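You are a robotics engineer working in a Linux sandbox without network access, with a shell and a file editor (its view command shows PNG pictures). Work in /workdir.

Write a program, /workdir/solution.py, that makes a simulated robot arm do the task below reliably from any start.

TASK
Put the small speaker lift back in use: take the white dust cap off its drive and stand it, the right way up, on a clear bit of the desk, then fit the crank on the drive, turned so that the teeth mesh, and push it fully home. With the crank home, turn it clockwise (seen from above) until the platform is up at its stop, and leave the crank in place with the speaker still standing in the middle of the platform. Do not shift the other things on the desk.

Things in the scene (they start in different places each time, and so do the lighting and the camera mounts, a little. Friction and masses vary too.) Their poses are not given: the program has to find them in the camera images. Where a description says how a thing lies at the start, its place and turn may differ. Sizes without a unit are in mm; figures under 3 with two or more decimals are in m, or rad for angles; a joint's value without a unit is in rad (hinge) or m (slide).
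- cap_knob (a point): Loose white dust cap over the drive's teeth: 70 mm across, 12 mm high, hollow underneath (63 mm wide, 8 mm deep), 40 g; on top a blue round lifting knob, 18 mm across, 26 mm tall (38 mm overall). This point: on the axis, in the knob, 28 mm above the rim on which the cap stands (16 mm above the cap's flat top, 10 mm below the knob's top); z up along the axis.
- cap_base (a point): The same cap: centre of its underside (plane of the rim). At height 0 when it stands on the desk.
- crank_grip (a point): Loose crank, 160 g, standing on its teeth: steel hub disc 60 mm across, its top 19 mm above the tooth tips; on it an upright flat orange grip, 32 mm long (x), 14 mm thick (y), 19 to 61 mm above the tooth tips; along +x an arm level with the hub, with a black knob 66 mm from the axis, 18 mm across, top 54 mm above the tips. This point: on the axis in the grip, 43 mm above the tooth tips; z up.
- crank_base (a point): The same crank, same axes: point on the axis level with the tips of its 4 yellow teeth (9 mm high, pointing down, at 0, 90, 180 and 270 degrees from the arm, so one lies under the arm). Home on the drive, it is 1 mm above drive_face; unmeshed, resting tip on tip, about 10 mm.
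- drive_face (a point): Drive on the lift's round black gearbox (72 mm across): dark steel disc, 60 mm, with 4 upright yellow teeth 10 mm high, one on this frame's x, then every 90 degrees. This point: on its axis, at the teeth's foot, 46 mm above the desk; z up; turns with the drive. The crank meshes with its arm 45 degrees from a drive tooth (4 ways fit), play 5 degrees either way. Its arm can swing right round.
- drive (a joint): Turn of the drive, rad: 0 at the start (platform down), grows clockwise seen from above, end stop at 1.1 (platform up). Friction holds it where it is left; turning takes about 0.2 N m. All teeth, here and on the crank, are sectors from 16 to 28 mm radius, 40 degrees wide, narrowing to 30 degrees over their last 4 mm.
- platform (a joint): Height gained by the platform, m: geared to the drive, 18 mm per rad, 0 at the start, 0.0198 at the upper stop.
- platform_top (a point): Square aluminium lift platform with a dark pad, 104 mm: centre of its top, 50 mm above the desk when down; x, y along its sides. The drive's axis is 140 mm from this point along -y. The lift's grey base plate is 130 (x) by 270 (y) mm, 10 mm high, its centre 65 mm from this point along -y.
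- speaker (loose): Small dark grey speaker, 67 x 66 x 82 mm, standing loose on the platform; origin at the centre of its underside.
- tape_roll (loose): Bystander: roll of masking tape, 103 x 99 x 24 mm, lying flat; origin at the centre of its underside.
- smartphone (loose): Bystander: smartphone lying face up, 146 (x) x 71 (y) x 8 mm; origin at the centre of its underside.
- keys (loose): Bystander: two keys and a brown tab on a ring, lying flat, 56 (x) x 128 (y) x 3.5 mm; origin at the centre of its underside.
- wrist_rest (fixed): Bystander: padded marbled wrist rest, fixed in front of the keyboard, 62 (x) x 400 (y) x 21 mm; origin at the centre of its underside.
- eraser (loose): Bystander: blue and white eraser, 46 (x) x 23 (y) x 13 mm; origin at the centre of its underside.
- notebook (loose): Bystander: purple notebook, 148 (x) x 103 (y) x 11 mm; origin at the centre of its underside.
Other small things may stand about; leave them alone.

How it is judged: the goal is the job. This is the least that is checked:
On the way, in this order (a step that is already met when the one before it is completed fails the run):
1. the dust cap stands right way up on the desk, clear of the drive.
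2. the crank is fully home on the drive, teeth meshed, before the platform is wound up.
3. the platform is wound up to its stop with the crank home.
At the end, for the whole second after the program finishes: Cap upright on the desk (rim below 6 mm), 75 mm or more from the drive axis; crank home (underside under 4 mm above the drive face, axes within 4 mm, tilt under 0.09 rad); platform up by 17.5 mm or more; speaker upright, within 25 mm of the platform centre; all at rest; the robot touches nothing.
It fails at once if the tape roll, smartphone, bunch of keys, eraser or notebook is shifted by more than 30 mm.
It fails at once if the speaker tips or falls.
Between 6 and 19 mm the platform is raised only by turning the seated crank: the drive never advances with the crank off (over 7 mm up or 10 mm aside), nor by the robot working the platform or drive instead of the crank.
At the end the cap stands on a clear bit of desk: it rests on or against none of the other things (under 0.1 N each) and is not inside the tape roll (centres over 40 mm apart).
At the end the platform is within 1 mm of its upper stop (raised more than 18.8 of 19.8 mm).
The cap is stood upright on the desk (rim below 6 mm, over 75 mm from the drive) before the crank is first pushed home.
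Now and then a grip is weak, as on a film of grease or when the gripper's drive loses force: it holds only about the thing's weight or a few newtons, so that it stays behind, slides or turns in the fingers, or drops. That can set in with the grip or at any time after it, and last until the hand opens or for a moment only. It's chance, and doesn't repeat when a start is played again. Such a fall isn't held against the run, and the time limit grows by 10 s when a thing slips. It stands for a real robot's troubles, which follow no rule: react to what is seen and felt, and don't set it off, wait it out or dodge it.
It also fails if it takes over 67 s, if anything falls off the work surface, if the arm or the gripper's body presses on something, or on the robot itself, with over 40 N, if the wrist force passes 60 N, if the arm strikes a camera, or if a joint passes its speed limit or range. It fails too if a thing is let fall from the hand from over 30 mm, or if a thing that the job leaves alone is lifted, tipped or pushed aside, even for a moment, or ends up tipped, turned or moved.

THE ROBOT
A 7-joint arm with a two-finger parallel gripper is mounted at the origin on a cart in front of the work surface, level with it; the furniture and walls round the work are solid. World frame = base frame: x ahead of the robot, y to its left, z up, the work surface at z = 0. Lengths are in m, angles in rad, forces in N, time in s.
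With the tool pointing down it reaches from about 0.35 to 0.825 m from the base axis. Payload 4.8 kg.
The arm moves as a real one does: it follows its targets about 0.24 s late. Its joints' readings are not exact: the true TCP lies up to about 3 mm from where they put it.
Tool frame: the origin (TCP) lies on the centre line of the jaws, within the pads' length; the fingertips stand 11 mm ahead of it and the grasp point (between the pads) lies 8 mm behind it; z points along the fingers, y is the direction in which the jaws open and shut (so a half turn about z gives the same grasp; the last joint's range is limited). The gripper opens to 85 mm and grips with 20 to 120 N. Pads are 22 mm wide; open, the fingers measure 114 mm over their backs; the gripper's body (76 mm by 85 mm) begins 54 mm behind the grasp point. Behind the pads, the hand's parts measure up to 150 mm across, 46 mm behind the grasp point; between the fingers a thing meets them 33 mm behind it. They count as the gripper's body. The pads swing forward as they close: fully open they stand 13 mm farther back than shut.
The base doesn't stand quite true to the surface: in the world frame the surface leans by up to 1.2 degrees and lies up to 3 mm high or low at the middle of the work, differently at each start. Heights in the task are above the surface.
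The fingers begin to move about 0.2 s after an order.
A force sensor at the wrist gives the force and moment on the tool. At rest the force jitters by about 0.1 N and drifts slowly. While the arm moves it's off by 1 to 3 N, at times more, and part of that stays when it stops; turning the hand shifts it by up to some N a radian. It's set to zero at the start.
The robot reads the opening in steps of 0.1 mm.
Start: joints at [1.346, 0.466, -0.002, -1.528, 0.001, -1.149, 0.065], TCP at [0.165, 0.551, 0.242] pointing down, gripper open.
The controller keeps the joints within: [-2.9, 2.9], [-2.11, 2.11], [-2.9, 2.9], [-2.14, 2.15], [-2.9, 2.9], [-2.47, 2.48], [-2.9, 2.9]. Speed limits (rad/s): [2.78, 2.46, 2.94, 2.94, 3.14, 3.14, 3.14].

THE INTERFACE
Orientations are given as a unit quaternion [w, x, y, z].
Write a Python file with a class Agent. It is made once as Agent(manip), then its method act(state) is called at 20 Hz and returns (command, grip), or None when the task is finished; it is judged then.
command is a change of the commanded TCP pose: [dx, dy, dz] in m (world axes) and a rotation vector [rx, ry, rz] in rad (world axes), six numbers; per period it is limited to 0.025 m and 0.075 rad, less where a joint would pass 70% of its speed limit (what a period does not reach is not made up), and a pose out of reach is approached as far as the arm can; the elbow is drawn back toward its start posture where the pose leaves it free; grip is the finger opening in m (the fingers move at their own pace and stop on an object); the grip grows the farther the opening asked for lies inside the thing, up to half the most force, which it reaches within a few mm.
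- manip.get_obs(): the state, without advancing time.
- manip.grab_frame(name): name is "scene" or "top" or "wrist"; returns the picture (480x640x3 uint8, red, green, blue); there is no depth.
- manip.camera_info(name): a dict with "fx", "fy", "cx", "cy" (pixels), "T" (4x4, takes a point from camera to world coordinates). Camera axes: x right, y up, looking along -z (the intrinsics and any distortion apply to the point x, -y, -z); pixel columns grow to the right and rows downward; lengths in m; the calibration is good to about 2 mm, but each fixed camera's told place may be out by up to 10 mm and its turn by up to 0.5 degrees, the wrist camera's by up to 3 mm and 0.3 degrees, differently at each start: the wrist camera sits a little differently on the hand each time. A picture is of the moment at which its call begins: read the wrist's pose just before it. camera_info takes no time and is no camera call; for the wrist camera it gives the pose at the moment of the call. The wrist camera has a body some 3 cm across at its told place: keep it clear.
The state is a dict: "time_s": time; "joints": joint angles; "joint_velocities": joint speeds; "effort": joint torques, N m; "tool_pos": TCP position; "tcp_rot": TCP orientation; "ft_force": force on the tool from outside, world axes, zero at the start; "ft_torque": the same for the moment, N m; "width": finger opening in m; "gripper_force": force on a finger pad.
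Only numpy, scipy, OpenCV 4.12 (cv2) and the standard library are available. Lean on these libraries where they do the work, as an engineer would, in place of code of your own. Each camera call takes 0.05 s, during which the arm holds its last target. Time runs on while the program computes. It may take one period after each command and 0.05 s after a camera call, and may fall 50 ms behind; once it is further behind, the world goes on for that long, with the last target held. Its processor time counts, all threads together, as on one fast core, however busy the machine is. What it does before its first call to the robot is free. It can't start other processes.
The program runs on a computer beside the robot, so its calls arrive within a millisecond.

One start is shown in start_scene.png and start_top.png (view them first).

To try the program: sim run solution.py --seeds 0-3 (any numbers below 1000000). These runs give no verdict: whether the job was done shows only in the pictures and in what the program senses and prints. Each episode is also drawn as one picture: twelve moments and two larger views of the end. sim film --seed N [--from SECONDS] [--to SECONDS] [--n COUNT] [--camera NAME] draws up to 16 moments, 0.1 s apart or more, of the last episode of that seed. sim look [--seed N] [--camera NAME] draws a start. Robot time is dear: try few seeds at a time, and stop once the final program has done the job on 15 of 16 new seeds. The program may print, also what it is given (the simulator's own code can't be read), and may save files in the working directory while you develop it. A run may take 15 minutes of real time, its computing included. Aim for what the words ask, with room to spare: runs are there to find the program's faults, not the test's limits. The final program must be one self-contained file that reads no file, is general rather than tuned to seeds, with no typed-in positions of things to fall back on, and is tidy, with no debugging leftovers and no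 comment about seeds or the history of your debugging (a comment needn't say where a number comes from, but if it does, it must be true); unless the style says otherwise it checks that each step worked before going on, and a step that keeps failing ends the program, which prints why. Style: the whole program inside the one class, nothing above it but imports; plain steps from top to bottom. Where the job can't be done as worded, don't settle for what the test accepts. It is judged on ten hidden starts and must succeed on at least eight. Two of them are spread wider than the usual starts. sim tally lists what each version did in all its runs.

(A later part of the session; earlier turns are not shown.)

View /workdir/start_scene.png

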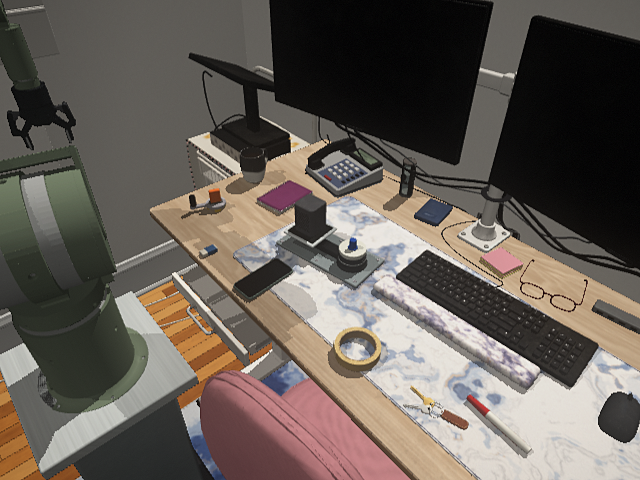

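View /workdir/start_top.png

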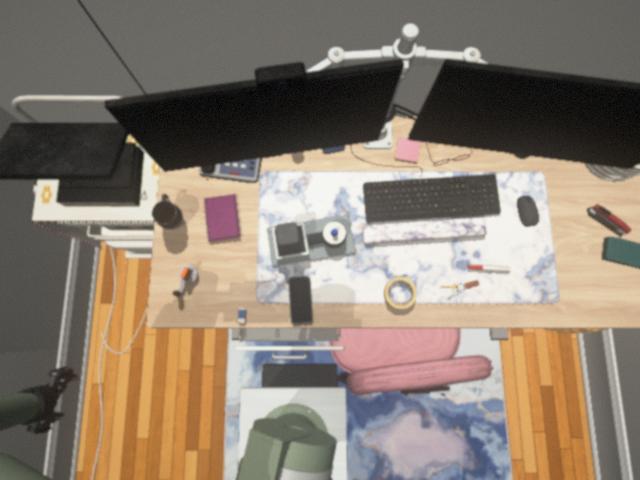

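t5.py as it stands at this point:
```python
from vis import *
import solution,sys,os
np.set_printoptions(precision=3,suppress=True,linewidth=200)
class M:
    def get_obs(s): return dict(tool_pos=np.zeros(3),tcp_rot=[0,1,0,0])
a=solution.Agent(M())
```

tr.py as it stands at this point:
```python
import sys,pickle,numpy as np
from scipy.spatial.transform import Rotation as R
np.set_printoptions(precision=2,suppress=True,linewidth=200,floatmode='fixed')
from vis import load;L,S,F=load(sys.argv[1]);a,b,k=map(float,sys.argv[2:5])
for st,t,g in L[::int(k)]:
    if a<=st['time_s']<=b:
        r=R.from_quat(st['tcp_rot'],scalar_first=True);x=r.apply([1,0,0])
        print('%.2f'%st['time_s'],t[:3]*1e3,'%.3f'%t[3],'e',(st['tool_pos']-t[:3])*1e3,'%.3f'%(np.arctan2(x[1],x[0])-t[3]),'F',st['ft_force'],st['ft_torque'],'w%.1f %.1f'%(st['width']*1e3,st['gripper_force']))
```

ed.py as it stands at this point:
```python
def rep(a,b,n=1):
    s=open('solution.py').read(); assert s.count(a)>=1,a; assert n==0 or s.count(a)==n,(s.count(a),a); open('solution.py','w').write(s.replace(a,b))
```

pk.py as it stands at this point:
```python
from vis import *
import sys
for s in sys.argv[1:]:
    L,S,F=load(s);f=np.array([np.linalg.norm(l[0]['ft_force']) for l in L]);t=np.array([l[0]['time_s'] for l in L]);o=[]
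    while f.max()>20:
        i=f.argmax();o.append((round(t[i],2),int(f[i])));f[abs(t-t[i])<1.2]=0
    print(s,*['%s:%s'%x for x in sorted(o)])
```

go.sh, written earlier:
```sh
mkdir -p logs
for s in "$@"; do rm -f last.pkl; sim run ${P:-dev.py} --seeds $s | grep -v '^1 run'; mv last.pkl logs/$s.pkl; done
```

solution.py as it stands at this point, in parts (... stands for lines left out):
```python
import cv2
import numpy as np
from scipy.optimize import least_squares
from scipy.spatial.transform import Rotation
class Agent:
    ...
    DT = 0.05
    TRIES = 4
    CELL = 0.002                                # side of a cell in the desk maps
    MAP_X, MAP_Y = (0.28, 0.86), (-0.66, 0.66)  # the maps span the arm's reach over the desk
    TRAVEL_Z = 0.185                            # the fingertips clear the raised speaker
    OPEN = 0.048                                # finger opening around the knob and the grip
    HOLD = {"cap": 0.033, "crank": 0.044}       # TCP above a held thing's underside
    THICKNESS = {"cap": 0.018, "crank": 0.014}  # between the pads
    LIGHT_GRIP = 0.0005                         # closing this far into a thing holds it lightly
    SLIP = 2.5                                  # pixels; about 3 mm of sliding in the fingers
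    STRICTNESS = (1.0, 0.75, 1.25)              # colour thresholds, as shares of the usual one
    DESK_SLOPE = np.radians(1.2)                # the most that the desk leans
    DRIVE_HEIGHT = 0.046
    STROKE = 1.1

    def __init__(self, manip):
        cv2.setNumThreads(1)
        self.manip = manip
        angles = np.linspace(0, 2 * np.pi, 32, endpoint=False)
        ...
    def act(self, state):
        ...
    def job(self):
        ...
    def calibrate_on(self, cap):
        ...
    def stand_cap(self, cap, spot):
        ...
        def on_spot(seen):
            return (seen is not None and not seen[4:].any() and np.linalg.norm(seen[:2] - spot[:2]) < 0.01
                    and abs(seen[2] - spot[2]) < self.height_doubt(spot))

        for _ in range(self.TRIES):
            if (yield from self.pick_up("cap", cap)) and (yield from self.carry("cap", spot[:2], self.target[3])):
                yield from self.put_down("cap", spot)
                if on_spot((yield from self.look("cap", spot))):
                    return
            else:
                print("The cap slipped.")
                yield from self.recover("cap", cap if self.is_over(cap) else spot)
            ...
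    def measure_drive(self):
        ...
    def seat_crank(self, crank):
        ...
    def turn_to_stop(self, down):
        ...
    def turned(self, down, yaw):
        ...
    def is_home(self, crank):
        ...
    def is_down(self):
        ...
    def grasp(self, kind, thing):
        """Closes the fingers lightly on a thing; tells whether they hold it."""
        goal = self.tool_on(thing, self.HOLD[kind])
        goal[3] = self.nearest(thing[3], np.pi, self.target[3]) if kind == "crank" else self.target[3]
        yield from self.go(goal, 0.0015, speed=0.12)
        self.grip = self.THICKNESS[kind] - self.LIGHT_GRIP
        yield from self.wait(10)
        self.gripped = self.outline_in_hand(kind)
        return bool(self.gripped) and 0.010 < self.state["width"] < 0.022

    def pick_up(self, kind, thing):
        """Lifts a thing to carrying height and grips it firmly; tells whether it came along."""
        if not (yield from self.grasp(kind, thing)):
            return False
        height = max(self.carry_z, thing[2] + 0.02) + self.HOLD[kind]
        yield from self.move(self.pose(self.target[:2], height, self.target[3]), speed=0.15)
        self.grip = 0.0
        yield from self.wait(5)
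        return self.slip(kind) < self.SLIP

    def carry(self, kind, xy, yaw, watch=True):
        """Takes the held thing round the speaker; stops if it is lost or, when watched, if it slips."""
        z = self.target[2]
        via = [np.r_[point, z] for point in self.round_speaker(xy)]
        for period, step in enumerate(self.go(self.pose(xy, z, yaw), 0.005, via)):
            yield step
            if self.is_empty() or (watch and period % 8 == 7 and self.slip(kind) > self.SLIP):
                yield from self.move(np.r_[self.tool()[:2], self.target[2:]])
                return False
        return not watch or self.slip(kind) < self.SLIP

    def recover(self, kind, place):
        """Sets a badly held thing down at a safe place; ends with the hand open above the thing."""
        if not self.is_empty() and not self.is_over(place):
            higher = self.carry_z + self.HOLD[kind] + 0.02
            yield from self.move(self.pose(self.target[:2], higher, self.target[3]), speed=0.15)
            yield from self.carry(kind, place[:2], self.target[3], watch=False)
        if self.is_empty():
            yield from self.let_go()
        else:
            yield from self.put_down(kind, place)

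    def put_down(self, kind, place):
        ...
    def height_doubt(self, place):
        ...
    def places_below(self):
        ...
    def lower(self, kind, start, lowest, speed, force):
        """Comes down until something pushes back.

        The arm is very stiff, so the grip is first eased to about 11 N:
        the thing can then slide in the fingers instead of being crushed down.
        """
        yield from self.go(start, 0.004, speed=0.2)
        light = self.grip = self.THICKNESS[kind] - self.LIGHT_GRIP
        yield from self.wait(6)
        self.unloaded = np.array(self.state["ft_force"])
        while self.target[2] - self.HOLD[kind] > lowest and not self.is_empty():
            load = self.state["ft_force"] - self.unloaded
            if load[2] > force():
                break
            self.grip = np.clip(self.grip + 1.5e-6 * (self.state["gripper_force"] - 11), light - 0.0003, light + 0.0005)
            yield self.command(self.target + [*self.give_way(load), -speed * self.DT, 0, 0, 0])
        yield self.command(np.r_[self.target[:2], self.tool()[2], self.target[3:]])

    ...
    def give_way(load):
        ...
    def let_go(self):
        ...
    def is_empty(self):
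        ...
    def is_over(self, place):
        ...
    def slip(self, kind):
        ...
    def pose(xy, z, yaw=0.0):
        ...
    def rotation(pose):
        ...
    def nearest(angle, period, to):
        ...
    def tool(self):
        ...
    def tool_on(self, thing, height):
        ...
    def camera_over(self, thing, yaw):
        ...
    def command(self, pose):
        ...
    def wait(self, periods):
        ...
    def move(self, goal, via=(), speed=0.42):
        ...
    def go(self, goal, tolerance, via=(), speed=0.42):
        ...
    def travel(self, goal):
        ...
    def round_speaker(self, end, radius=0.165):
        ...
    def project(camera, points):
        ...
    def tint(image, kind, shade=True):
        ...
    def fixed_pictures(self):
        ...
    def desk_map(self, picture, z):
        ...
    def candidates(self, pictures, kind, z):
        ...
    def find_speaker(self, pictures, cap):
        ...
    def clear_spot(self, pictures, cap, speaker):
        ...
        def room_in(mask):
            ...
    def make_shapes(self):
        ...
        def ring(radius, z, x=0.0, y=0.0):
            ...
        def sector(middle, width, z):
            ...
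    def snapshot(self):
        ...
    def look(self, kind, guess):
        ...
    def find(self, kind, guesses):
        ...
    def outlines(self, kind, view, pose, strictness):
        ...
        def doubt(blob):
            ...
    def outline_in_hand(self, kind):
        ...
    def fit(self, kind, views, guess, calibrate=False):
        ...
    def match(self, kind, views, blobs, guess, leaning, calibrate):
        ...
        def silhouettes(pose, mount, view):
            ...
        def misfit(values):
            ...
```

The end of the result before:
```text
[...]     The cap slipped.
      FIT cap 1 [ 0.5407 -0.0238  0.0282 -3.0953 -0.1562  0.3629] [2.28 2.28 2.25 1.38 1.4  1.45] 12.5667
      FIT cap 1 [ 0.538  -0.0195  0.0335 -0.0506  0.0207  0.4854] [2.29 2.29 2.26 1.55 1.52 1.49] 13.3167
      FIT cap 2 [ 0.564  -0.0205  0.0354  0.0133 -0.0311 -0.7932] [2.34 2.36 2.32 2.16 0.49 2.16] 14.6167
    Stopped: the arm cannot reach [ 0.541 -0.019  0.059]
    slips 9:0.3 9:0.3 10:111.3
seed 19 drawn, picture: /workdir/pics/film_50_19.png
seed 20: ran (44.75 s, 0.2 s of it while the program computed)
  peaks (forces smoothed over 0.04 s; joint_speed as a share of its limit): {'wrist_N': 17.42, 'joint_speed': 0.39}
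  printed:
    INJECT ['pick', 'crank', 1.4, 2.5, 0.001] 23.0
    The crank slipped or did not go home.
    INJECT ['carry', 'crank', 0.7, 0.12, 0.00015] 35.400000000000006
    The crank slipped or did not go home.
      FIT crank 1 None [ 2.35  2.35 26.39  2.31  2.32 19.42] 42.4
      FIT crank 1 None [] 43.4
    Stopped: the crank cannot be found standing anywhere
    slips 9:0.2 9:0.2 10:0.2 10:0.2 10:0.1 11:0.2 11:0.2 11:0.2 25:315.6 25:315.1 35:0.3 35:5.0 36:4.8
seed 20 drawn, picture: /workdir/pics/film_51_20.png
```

```bash
cd /workdir; python3 - <<'E'
from t5 import *
o=[]
for s,ts in ((19,(12.5,13.3,14.6)),(20,(25.2,35.4,35.9,36.5,42.4,43.4))):
    L,S,F=load(s);print([round(x[0],1) for x in S])
    o+=[min(S,key=lambda q:abs(q[0]-t))[1][1] for t in ts]
cv2.imwrite('m.png',np.vstack([np.hstack(o[i:i+3]) for i in (0,3,6)])[...,::-1])
E
python3 tr.py 20 24 30 4; python3 tr.py 20 35 41.5 3; python3 tr.py 19 14.6 19 6
```

View /workdir/m.png

```text
[3.5, 5.4, 6.3, 8.1, 8.9, 9.3, 9.8, 12.6, 13.3, 14.6]
[3.5, 5.5, 6.4, 7.9, 8.7, 9.1, 9.6, 10.0, 10.4, 10.9, 11.1, 11.1, 16.7, 18.5, 20.0, 21.6, 23.8, 25.1, 25.1, 29.4, 30.8, 33.4, 34.7, 35.1, 35.6, 42.4, 43.4]
24.10 [579.80 245.04  55.02] 0.562 e [  0.45   0.71 -16.12] 0.000 F [ 1.44 -0.06 -0.32] [ 0.03 -0.04  0.01] w14.9 0.0
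24.30 [579.80 245.04  80.16] 0.562 e [ -2.17  -0.60 -31.26] -0.000 F [ 1.09  0.23 -1.46] [-0.01  0.01  0.01] w14.9 0.0
24.50 [579.80 245.04 106.50] 0.562 e [  0.67   0.63 -28.15] -0.000 F [ 0.03  0.85 -0.21] [ 0.00 -0.01  0.01] w14.9 0.0
24.70 [579.80 245.04 124.87] 0.562 e [  1.68   1.00 -18.95] -0.000 F [0.93 0.39 0.38] [ 0.00 -0.01  0.02] w14.9 0.0
24.90 [579.80 245.04 129.41] 0.562 e [ 0.94  0.61 -7.05] -0.000 F [ 1.11  0.29 -0.12] [ 0.00 -0.00  0.01] w14.9 0.0
25.10 [579.80 245.04 129.41] 0.562 e [ 0.30  0.42 -1.27] -0.000 F [ 0.69  0.03 -0.19] [0.01 0.00 0.01] w14.9 0.0
25.40 [579.80 245.04 111.02] 0.562 e [-0.26  0.29 17.57] -0.000 F [ 0.94  0.24 -0.12] [ 0.01 -0.01  0.02] w14.9 0.0
25.60 [579.80 245.04  81.28] 0.562 e [ 6.79  3.67 40.77] -0.000 F [1.31 0.46 1.56] [ 0.01 -0.04  0.02] w14.9 0.0
25.80 [579.80 245.04  76.20] 0.562 e [ 0.23  0.84 11.59] 0.000 F [ 0.75  0.07 -0.61] [-0.00  0.01  0.02] w1.6 0.0
26.00 [579.80 245.04  76.20] 0.562 e [-1.86 -0.32 -1.86] 0.000 F [1.22 0.14 0.28] [ 0.01 -0.03  0.02] w0.0 0.0
26.20 [579.80 245.04  76.20] 0.562 e [-0.23  0.25 -0.90] -0.000 F [ 0.07  0.02 -0.15] [-0.00 -0.01  0.01] w0.0 0.0
26.40 [579.80 245.04  75.00] 0.562 e [0.78 0.53 2.34] -0.000 F [ 1.05 -0.00  0.31] [ 0.01 -0.02  0.02] w13.6 0.0
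26.60 [579.80 245.04  72.60] 0.562 e [0.53 0.23 4.35] 0.000 F [ 0.85 -0.08  0.01] [-0.00 -0.01  0.02] w13.4 0.0
26.80 [579.80 245.04  70.20] 0.562 e [1.44 1.07 6.68] -0.001 F [ 1.03 -0.24  0.15] [-0.00 -0.01  0.01] w13.4 0.0
27.00 [579.80 245.04  67.80] 0.562 e [1.39 0.92 5.62] -0.000 F [1.10 0.28 0.71] [ 0.01 -0.02  0.02] w13.3 0.0
27.20 [579.80 245.04  65.40] 0.562 e [-0.30  0.02  2.83] 0.001 F [0.53 0.18 0.05] [0.00 0.00 0.02] w13.3 0.0
27.40 [579.80 245.04  66.75] 0.562 e [-0.03  0.26 -0.20] -0.000 F [-3.44  0.05 14.43] [0.07 0.83 0.04] w13.3 7.1
27.60 [579.80 245.04  66.75] 0.562 e [-0.01  0.29 -0.32] -0.000 F [-3.56  0.14 16.54] [0.07 0.86 0.05] w13.3 8.3
27.80 [579.80 245.04  66.75] 0.562 e [-0.14  0.34 -0.42] -0.000 F [0.84 0.33 0.12] [-0.00 -0.00  0.01] w41.5 0.0
28.00 [579.80 245.04  79.79] 0.562 e [ -0.20   0.27 -13.46] -0.000 F [1.01 0.19 0.01] [-0.00 -0.00  0.01] w48.0 0.0
28.20 [579.80 245.04 116.96] 0.562 e [ -5.71  -3.17 -43.96] -0.000 F [ 1.28 -0.86 -0.89] [-0.02  0.00  0.02] w48.0 0.0
28.40 [579.80 245.04 131.79] 0.562 e [ -0.65  -0.92 -20.99] -0.001 F [2.02 0.52 0.61] [ 0.01 -0.03  0.02] w48.0 0.0
28.60 [579.80 245.04 169.68] 0.562 e [  1.67  -0.13 -33.01] -0.001 F [ 1.50 -0.32  0.47] [ 0.01 -0.01  0.01] w53.8 0.0
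28.80 [551.54 214.76 185.00] 0.562 e [ 25.30  29.74 -24.99] 0.004 F [1.42 0.60 0.05] [ 0.01 -0.07  0.02] w81.7 0.0
29.00 [533.42 195.35 185.00] 0.562 e [26.07 33.39  0.36] 0.012 F [ 0.27 -0.18  1.01] [-0.02  0.03  0.01] w84.9 0.0
29.20 [533.42 195.35 185.00] 0.562 e [ 7.41 11.59  7.63] 0.007 F [0.65 0.56 0.96] [-0.02  0.02  0.01] w84.9 0.0
29.40 [533.42 195.35 185.00] 0.562 e [2.32 4.14 3.25] 0.003 F [ 0.76  0.38 -0.26] [-0.01  0.00  0.02] w84.9 0.0
29.65 [549.24 212.85 185.00] 0.562 e [-15.09 -15.95   0.36] 0.001 F [ 0.98 -0.13  0.22] [-0.00 -0.01  0.02] w84.9 0.0
29.85 [574.84 241.16 185.00] 0.563 e [-28.62 -33.20  -0.07] -0.012 F [ 0.63 -0.58  0.38] [-0.01  0.03  0.01] w58.6 0.0
35.00 [560.12 242.78 129.41] 0.550 e [19.12  4.06  0.57] 0.023 F [ 1.31 -0.73 -1.23] [-0.04 -0.05  0.01] w13.7 12.6
35.15 [531.14 236.28 129.41] 0.515 e [38.75 10.89  1.19] 0.044 F [ 1.78  0.18 -0.82] [ 0.04 -0.11  0.02] w12.7 64.3
35.35 [543.10 239.64 129.41] 0.515 e [-1.38  0.57  2.53] 0.016 F [-0.59 -0.33 -1.33] [-0.03  0.10  0.02] w12.7 64.4
35.50 [564.22 245.58 129.41] 0.515 e [-24.14  -5.12   5.54] 0.007 F [-0.29 -0.12 -0.67] [-0.05  0.08  0.03] w12.7 64.4
35.70 [570.06 247.14 128.24] 0.515 e [-10.83   0.59   3.54] -0.001 F [1.85 1.19 0.33] [ 0.03 -0.04  0.02] w14.1 0.0
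35.85 [572.37 246.64 112.23] 0.515 e [-5.38  1.16 12.01] -0.001 F [1.12 0.13 0.25] [ 0.01 -0.04  0.01] w1.1 0.0
36.00 [576.13 245.83  86.16] 0.515 e [-7.17  0.30 32.20] -0.002 F [0.25 0.33 0.63] [-0.01  0.01  0.01] w0.0 0.0
36.15 [579.14 245.18  65.30] 0.515 e [-2.59  2.64 38.03] -0.002 F [1.23 0.30 0.21] [-0.00 -0.01  0.01] w0.0 0.0
36.30 [579.80 245.04  60.70] 0.515 e [-0.32  1.93 17.52] -0.002 F [ 1.70  0.68 -0.35] [ 0.00 -0.01  0.01] w0.0 0.0
36.45 [579.80 245.04  60.70] 0.515 e [-0.49  0.52  1.39] -0.002 F [ 0.54 -0.12 -1.52] [-0.00 -0.01  0.01] w0.0 0.0
36.60 [579.80 245.04  60.70] 0.515 e [-0.66  0.12 -0.85] -0.001 F [ 0.87 -0.03  0.11] [-0.00 -0.01  0.02] w0.0 0.0
36.75 [579.80 245.04  60.70] 0.515 e [-0.20  0.41 -0.28] -0.000 F [ 0.51 -0.10 -0.30] [ 0.01 -0.00  0.01] w0.0 0.0
36.90 [579.80 245.04  60.10] 0.515 e [0.35 0.61 1.54] 0.000 F [0.75 0.38 0.25] [ 0.00 -0.01  0.01] w13.4 0.0
37.05 [579.80 245.04  58.30] 0.515 e [0.55 0.64 3.46] 0.000 F [0.82 0.21 0.10] [ 0.00 -0.00  0.01] w13.6 0.0
37.20 [579.80 245.04  56.50] 0.515 e [0.93 0.79 5.02] 0.000 F [ 0.58  0.12 -0.16] [-0.01 -0.01  0.02] w13.4 0.0
37.35 [579.80 245.04  54.70] 0.515 e [1.48 1.05 6.56] 0.001 F [ 0.80 -0.07  0.09] [ 0.00 -0.01  0.01] w13.4 0.0
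37.50 [579.80 245.04  52.90] 0.515 e [1.37 0.98 6.24] 0.001 F [ 0.91  0.25 -0.15] [ 0.00 -0.00  0.02] w13.3 0.0
37.65 [579.80 245.04  51.10] 0.515 e [0.37 0.53 3.99] 0.001 F [ 1.13 -0.08 -0.48] [-0.00  0.00  0.01] w13.3 0.0
37.80 [579.80 245.04  49.30] 0.515 e [-0.10  0.30  2.90] 0.001 F [0.82 0.22 0.22] [-0.00 -0.01  0.02] w13.3 0.0
37.95 [579.80 245.04  47.50] 0.515 e [0.11 0.39 3.31] 0.001 F [0.48 0.23 0.01] [ 0.01 -0.01  0.00] w13.2 0.0
38.10 [579.80 245.04  45.70] 0.515 e [0.29 0.49 3.73] 0.000 F [0.93 0.34 0.36] [-0.00 -0.01  0.02] w13.2 0.0
38.25 [579.80 245.04  43.90] 0.515 e [0.21 0.45 3.57] -0.000 F [ 0.98  0.04 -0.01] [ 0.00 -0.00  0.01] w13.2 0.0
38.40 [579.80 245.04  42.10] 0.515 e [0.10 0.40 3.33] 0.000 F [ 1.03  0.12 -0.02] [ 0.00 -0.00  0.02] w13.2 0.0
38.55 [579.80 245.04  40.30] 0.515 e [0.11 0.39 3.33] 0.000 F [ 0.90  0.30 -0.06] [-0.01 -0.01  0.01] w13.2 0.0
38.70 [579.80 245.04  38.50] 0.515 e [0.15 0.42 3.43] -0.000 F [ 0.89 -0.04  0.04] [-0.00 -0.00  0.02] w13.2 0.0
38.85 [579.80 245.04  36.70] 0.515 e [0.17 0.42 3.45] -0.000 F [ 0.46 -0.17  0.21] [-0.00 -0.01  0.01] w13.2 0.0
39.00 [579.80 245.04  34.90] 0.515 e [0.14 0.41 3.41] 0.000 F [ 0.56 -0.17 -0.06] [-0.00 -0.01  0.01] w13.2 0.0
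39.15 [579.80 245.04  33.10] 0.515 e [0.14 0.40 3.39] -0.000 F [ 0.51 -0.51  0.23] [-0.01 -0.01  0.02] w13.2 0.0
39.30 [579.80 245.04  31.30] 0.515 e [0.14 0.41 3.40] -0.000 F [ 0.47 -0.28  0.21] [-0.00 -0.00  0.02] w13.2 0.0
39.45 [579.80 245.04  29.50] 0.515 e [0.15 0.41 3.41] -0.000 F [ 0.58 -0.28 -0.09] [ 0.00 -0.01  0.02] w13.2 0.0
39.60 [579.80 245.04  27.70] 0.515 e [0.15 0.41 3.41] 0.000 F [0.46 0.15 0.14] [0.00 0.00 0.01] w13.2 0.0
39.75 [579.80 245.04  25.90] 0.515 e [0.15 0.41 3.41] 0.000 F [0.55 0.07 0.03] [ 0.00 -0.01  0.02] w13.2 0.0
39.90 [579.80 245.04  24.10] 0.515 e [0.14 0.41 3.40] -0.000 F [0.95 0.43 0.25] [-0.01 -0.00  0.01] w13.2 0.0
40.05 [579.80 245.04  22.30] 0.515 e [0.15 0.41 3.41] -0.000 F [ 0.91  0.21 -0.17] [ 0.00 -0.01  0.02] w13.2 0.0
40.20 [579.80 245.04  20.50] 0.515 e [0.14 0.41 3.41] 0.000 F [ 0.78 -0.02  0.20] [-0.00 -0.00  0.02] w13.2 0.0
40.35 [579.80 245.04  23.31] 0.515 e [ 0.07  0.38 -1.16] 0.000 F [1.13 0.17 0.03] [-0.00 -0.01  0.02] w13.2 0.0
40.50 [579.80 245.04  23.31] 0.515 e [-0.08  0.31 -1.44] 0.000 F [1.03 0.23 0.32] [-0.01 -0.00  0.02] w13.2 0.0
40.65 [579.80 245.04  23.31] 0.515 e [-0.08  0.30 -1.45] 0.000 F [0.92 0.05 0.24] [-0.00 -0.01  0.02] w34.0 0.0
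40.80 [579.80 245.04  25.12] 0.515 e [-0.08  0.31 -3.26] 0.000 F [0.91 0.13 0.20] [-0.00 -0.02  0.03] w48.0 0.0
40.95 [579.80 245.04  49.98] 0.515 e [ -0.73  -0.05 -27.31] 0.000 F [ 0.67  0.48 -0.86] [-0.00 -0.03  0.01] w48.0 0.0
41.10 [579.80 245.04  90.46] 0.515 e [ -4.74  -2.39 -55.52] 0.000 F [ 0.81  0.12 -0.91] [ 0.01 -0.01  0.01] w48.0 0.0
41.25 [579.80 245.04 122.85] 0.515 e [ -5.97  -3.29 -55.71] 0.000 F [-0.43 -0.14 -0.43] [0.01 0.01 0.03] w48.0 0.0
41.40 [579.80 245.04 131.79] 0.515 e [ -1.81  -1.77 -26.23] -0.000 F [0.58 0.43 0.54] [ 0.01 -0.02  0.01] w48.0 0.0
14.92 [538.25 -19.51 127.01] 0.000 e [0.73 0.44 5.33] -0.000 F [ 0.19 -0.01  0.45] [ 0.01 -0.00 -0.00] w48.0 0.0
15.22 [539.19 -19.50  98.85] 0.000 e [ 6.01 -1.62 20.21] 0.002 F [-0.71  0.72  0.77] [-0.00  0.08  0.00] w48.0 0.0
15.52 [540.20 -19.48  68.58] 0.000 e [-1.79  7.85 24.55] 0.015 F [ 0.03  0.44 -0.66] [-0.01  0.33  0.01] w48.0 0.0
15.82 [540.53 -19.47  58.58] 0.000 e [-4.93  4.31 24.15] 0.014 F [ 0.63 -0.37  0.34] [-0.02  0.33  0.00] w48.0 0.0
16.12 [540.53 -19.47  58.58] 0.000 e [-5.90 -0.40 22.83] 0.002 F [ 0.12  0.31 -0.18] [-0.00  0.33 -0.01] w48.0 0.0
16.42 [540.53 -19.47  58.58] 0.000 e [-5.77  1.57 22.44] 0.002 F [-0.09  0.01  0.11] [0.01 0.34 0.00] w48.0 0.0
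16.72 [540.53 -19.47  58.58] 0.000 e [-5.77  1.54 22.38] 0.000 F [ 0.13  0.03 -0.16] [-0.00  0.35  0.01] w48.0 0.0
17.02 [540.53 -19.47  58.58] 0.000 e [-5.77  1.45 22.37] -0.000 F [-0.06  0.07  0.01] [-0.01  0.34  0.00] w48.0 0.0
17.32 [534.98 -18.07  80.10] -0.000 e [-0.22  0.05  0.85] -0.000 F [-0.01 -0.03  0.08] [-0.00  0.34  0.00] w48.0 0.0
17.62 [540.31 -19.42  59.43] -0.000 e [-15.83   6.78  18.14] -0.002 F [ 0.56 -1.09 -0.84] [-0.04  0.30 -0.01] w48.0 0.0
17.92 [540.53 -19.47  58.58] 0.000 e [-39.47  10.55  -5.29] -0.037 F [-0.79  0.01 -0.52] [-0.03  0.38 -0.00] w48.0 0.0
18.22 [540.53 -19.47  58.58] 0.000 e [-37.53  13.78  -3.70] -0.030 F [-0.26 -0.47 -0.12] [-0.02  0.35  0.00] w48.0 0.0
18.52 [540.53 -19.47  58.58] 0.000 e [-32.61  14.39  -2.39] -0.025 F [ 0.17 -0.47  0.01] [-0.02  0.35  0.01] w48.0 0.0
18.82 [540.53 -19.47  58.58] 0.000 e [-32.32  14.45  -3.20] -0.028 F [ 0.03 -0.08 -0.09] [-0.01  0.34  0.01] w48.0 0.0
```

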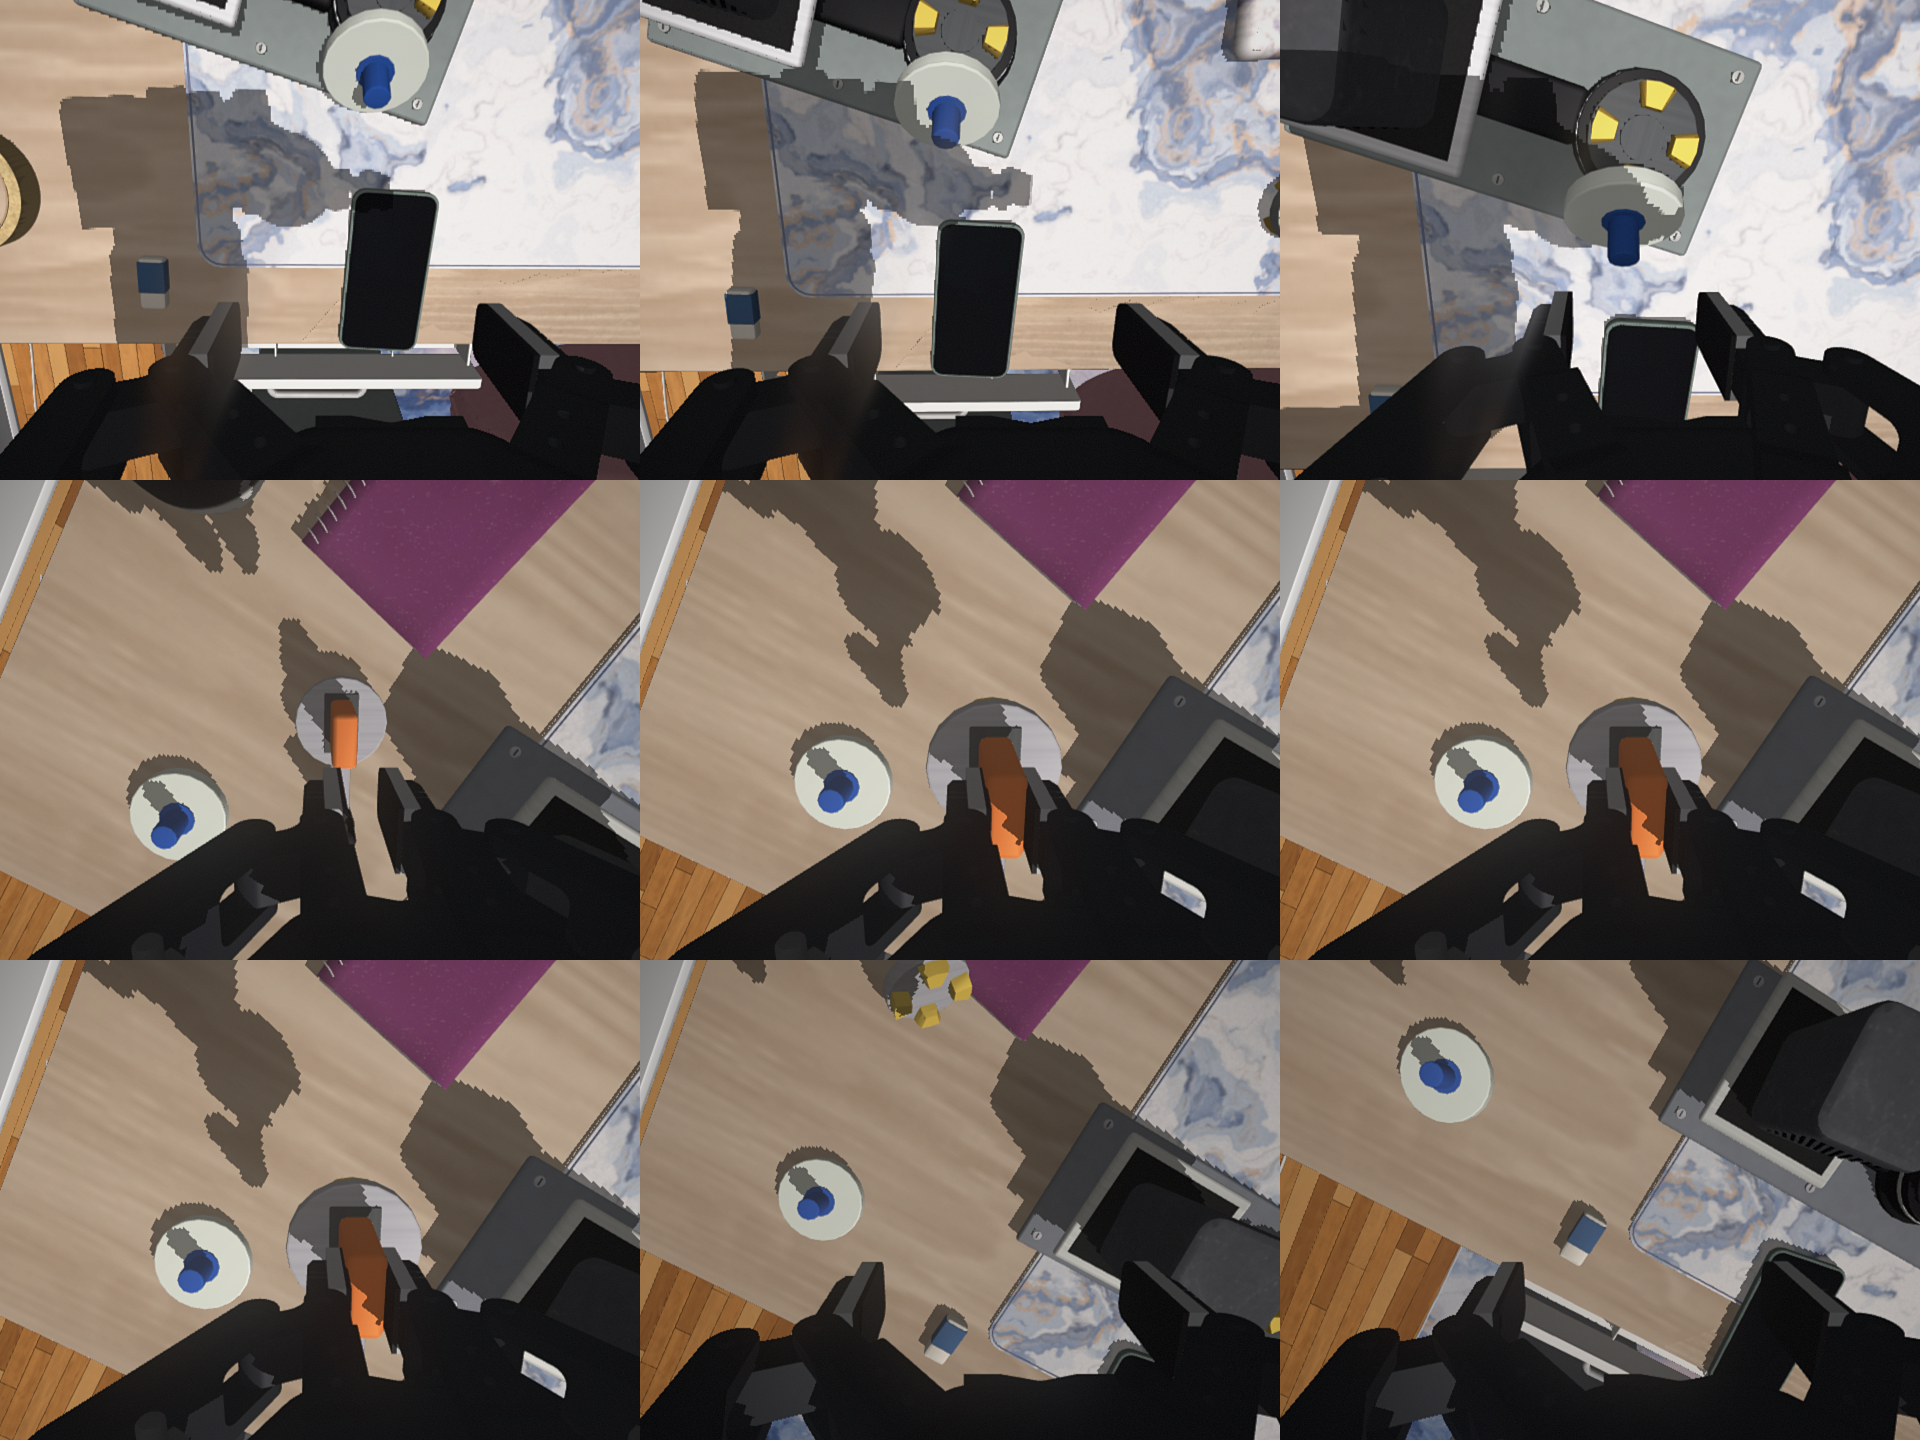

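```bash
cd /workdir; python3 - <<'E'
from ed import rep
rep('''        goal[3] = self.nearest(thing[3], np.pi, self.target[3]) if kind == "crank" else self.target[3]
''','''        goal[3] = self.nearest(thing[3], np.pi, self.target[3]) if kind == "crank" else self.target[3]
        if thing[4:].any():
            goal[4:] *= min(1, self.MOST_LEAN / np.linalg.norm(thing[4:]))
            yield from self.go(self.tool_on(goal, 0.04), 0.008)
''')
rep('''        yield from self.wait(5)
        return self.slip''','''        yield from self.wait(5)
        if np.linalg.norm(thing[4:]) > self.MOST_LEAN:
            self.gripped = {}       # it hangs askew, so it is treated as having slipped
        return self.slip''')
rep('    DRIVE_HEIGHT =','    MOST_LEAN = 0.45                            # the most that the hand leans to take a fallen thing\n    DRIVE_HEIGHT =')
rep('cap if self.is_over(cap) else spot','cap if self.is_over(self.drive) else spot')
rep('''            if self.is_empty() or (watch and period % 8 == 7 and self.slip(kind) > self.SLIP):
                yield from self.move(np.r_[self.tool()[:2], self.target[2:]])
                return False
''','''            if self.is_empty():
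                yield from self.move(np.r_[self.tool()[:2], self.target[2:]])
                return False
            if watch and period % 8 == 7 and self.slip(kind) > self.SLIP and not self.is_empty():
                return False
''')
rep('''        yield from self.go(start, 0.004, speed=0.2)
        light = self.grip = self.THICKNESS[kind] - self.LIGHT_GRIP
        yield from self.wait(6)
''','''        yield from self.go(start, 0.004, speed=0.2)
        if self.is_empty():
            return
        light = self.grip = self.THICKNESS[kind] - self.LIGHT_GRIP
        yield from self.wait(6)
''')
rep(' > lowest and not self.is_empty():',' > lowest:')
rep('self.slip(kind) > self.SLIP and not self.is_empty():','self.slip(kind) > self.SLIP:')
E
echo '[["carry","cap",0.3,1.0,0.001],["lower","crank",0.8,1.5,0.001]]' > inj.json; P=inj.py bash go.sh 19
echo '[["carry","crank",0.9,0.1,0.0001]]' > inj.json; P=inj.py bash go.sh 20; python3 pk.py 19 20
```

```text
seed 19: ran (46.39 s, 0.19 s of it while the program computed)
  peaks (forces smoothed over 0.04 s; joint_speed as a share of its limit): {'wrist_N': 31.46, 'joint_speed': 0.38}
  printed:
    INJECT ['carry', 'cap', 0.3, 1.0, 0.001] 8.841700000000001
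    The cap slipped.
      FIT cap 1 [ 0.5331 -0.0096  0.0037 -0.0128 -0.0891 -0.2289] [1.63 1.62 1.6  0.25 0.26 0.26] 12.3917
      FIT cap 2 [ 0.5329 -0.0066  0.0097  0.0167 -0.0609 -0.2013] [1.11 1.12 1.05 0.34 0.36 0.38] 14.8417
    INJECT ['lower', 'crank', 0.8, 1.5, 0.001] 36.1917
    seat 4.4 t=38.0
    final [-1.1591  0.2049 -3.3612] turned 1.159
    Done: the cap is on the desk, the crank is home and the platform is at its stop.
    slips 9:0.3 9:0.2 9:89.3 19:0.1 19:0.1 20:0.2 20:0.2 21:0.2 21:0.2 21:0.1 34:0.1 34:0.1 35:0.1 35:0.0 35:0.0 38:2.0
seed 19 drawn, picture: /workdir/pics/film_52_19.png
seed 20: ran (39.98 s, 0.12 s of it while the program computed)
  peaks (forces smoothed over 0.04 s; joint_speed as a share of its limit): {'wrist_N': 29.98, 'joint_speed': 0.39}
  printed:
      FIT crank 2 [ 0.5798  0.245  -0.0063  0.5613  0.      0.    ] [0.7  0.67 0.66] 21.925
    INJECT ['carry', 'crank', 0.9, 0.1, 0.0001] 26.275
    seat -0.8 t=31.2
    final [-0.0766  0.2854 -2.5285] turned 1.118
    Done: the cap is on the desk, the crank is home and the platform is at its stop.
    slips 9:0.1 9:0.0 10:0.0 10:0.0 11:0.0 11:0.2 11:0.2 11:0.2 25:0.2 26:0.2 26:0.0 27:1.0 27:0.9 28:1.1 28:1.2 31:0.6
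seed 20 drawn, picture: /workdir/pics/film_53_20.png
19 38.24:31 41.54:20
20 15.12:20 31.38:29 34.62:21
```

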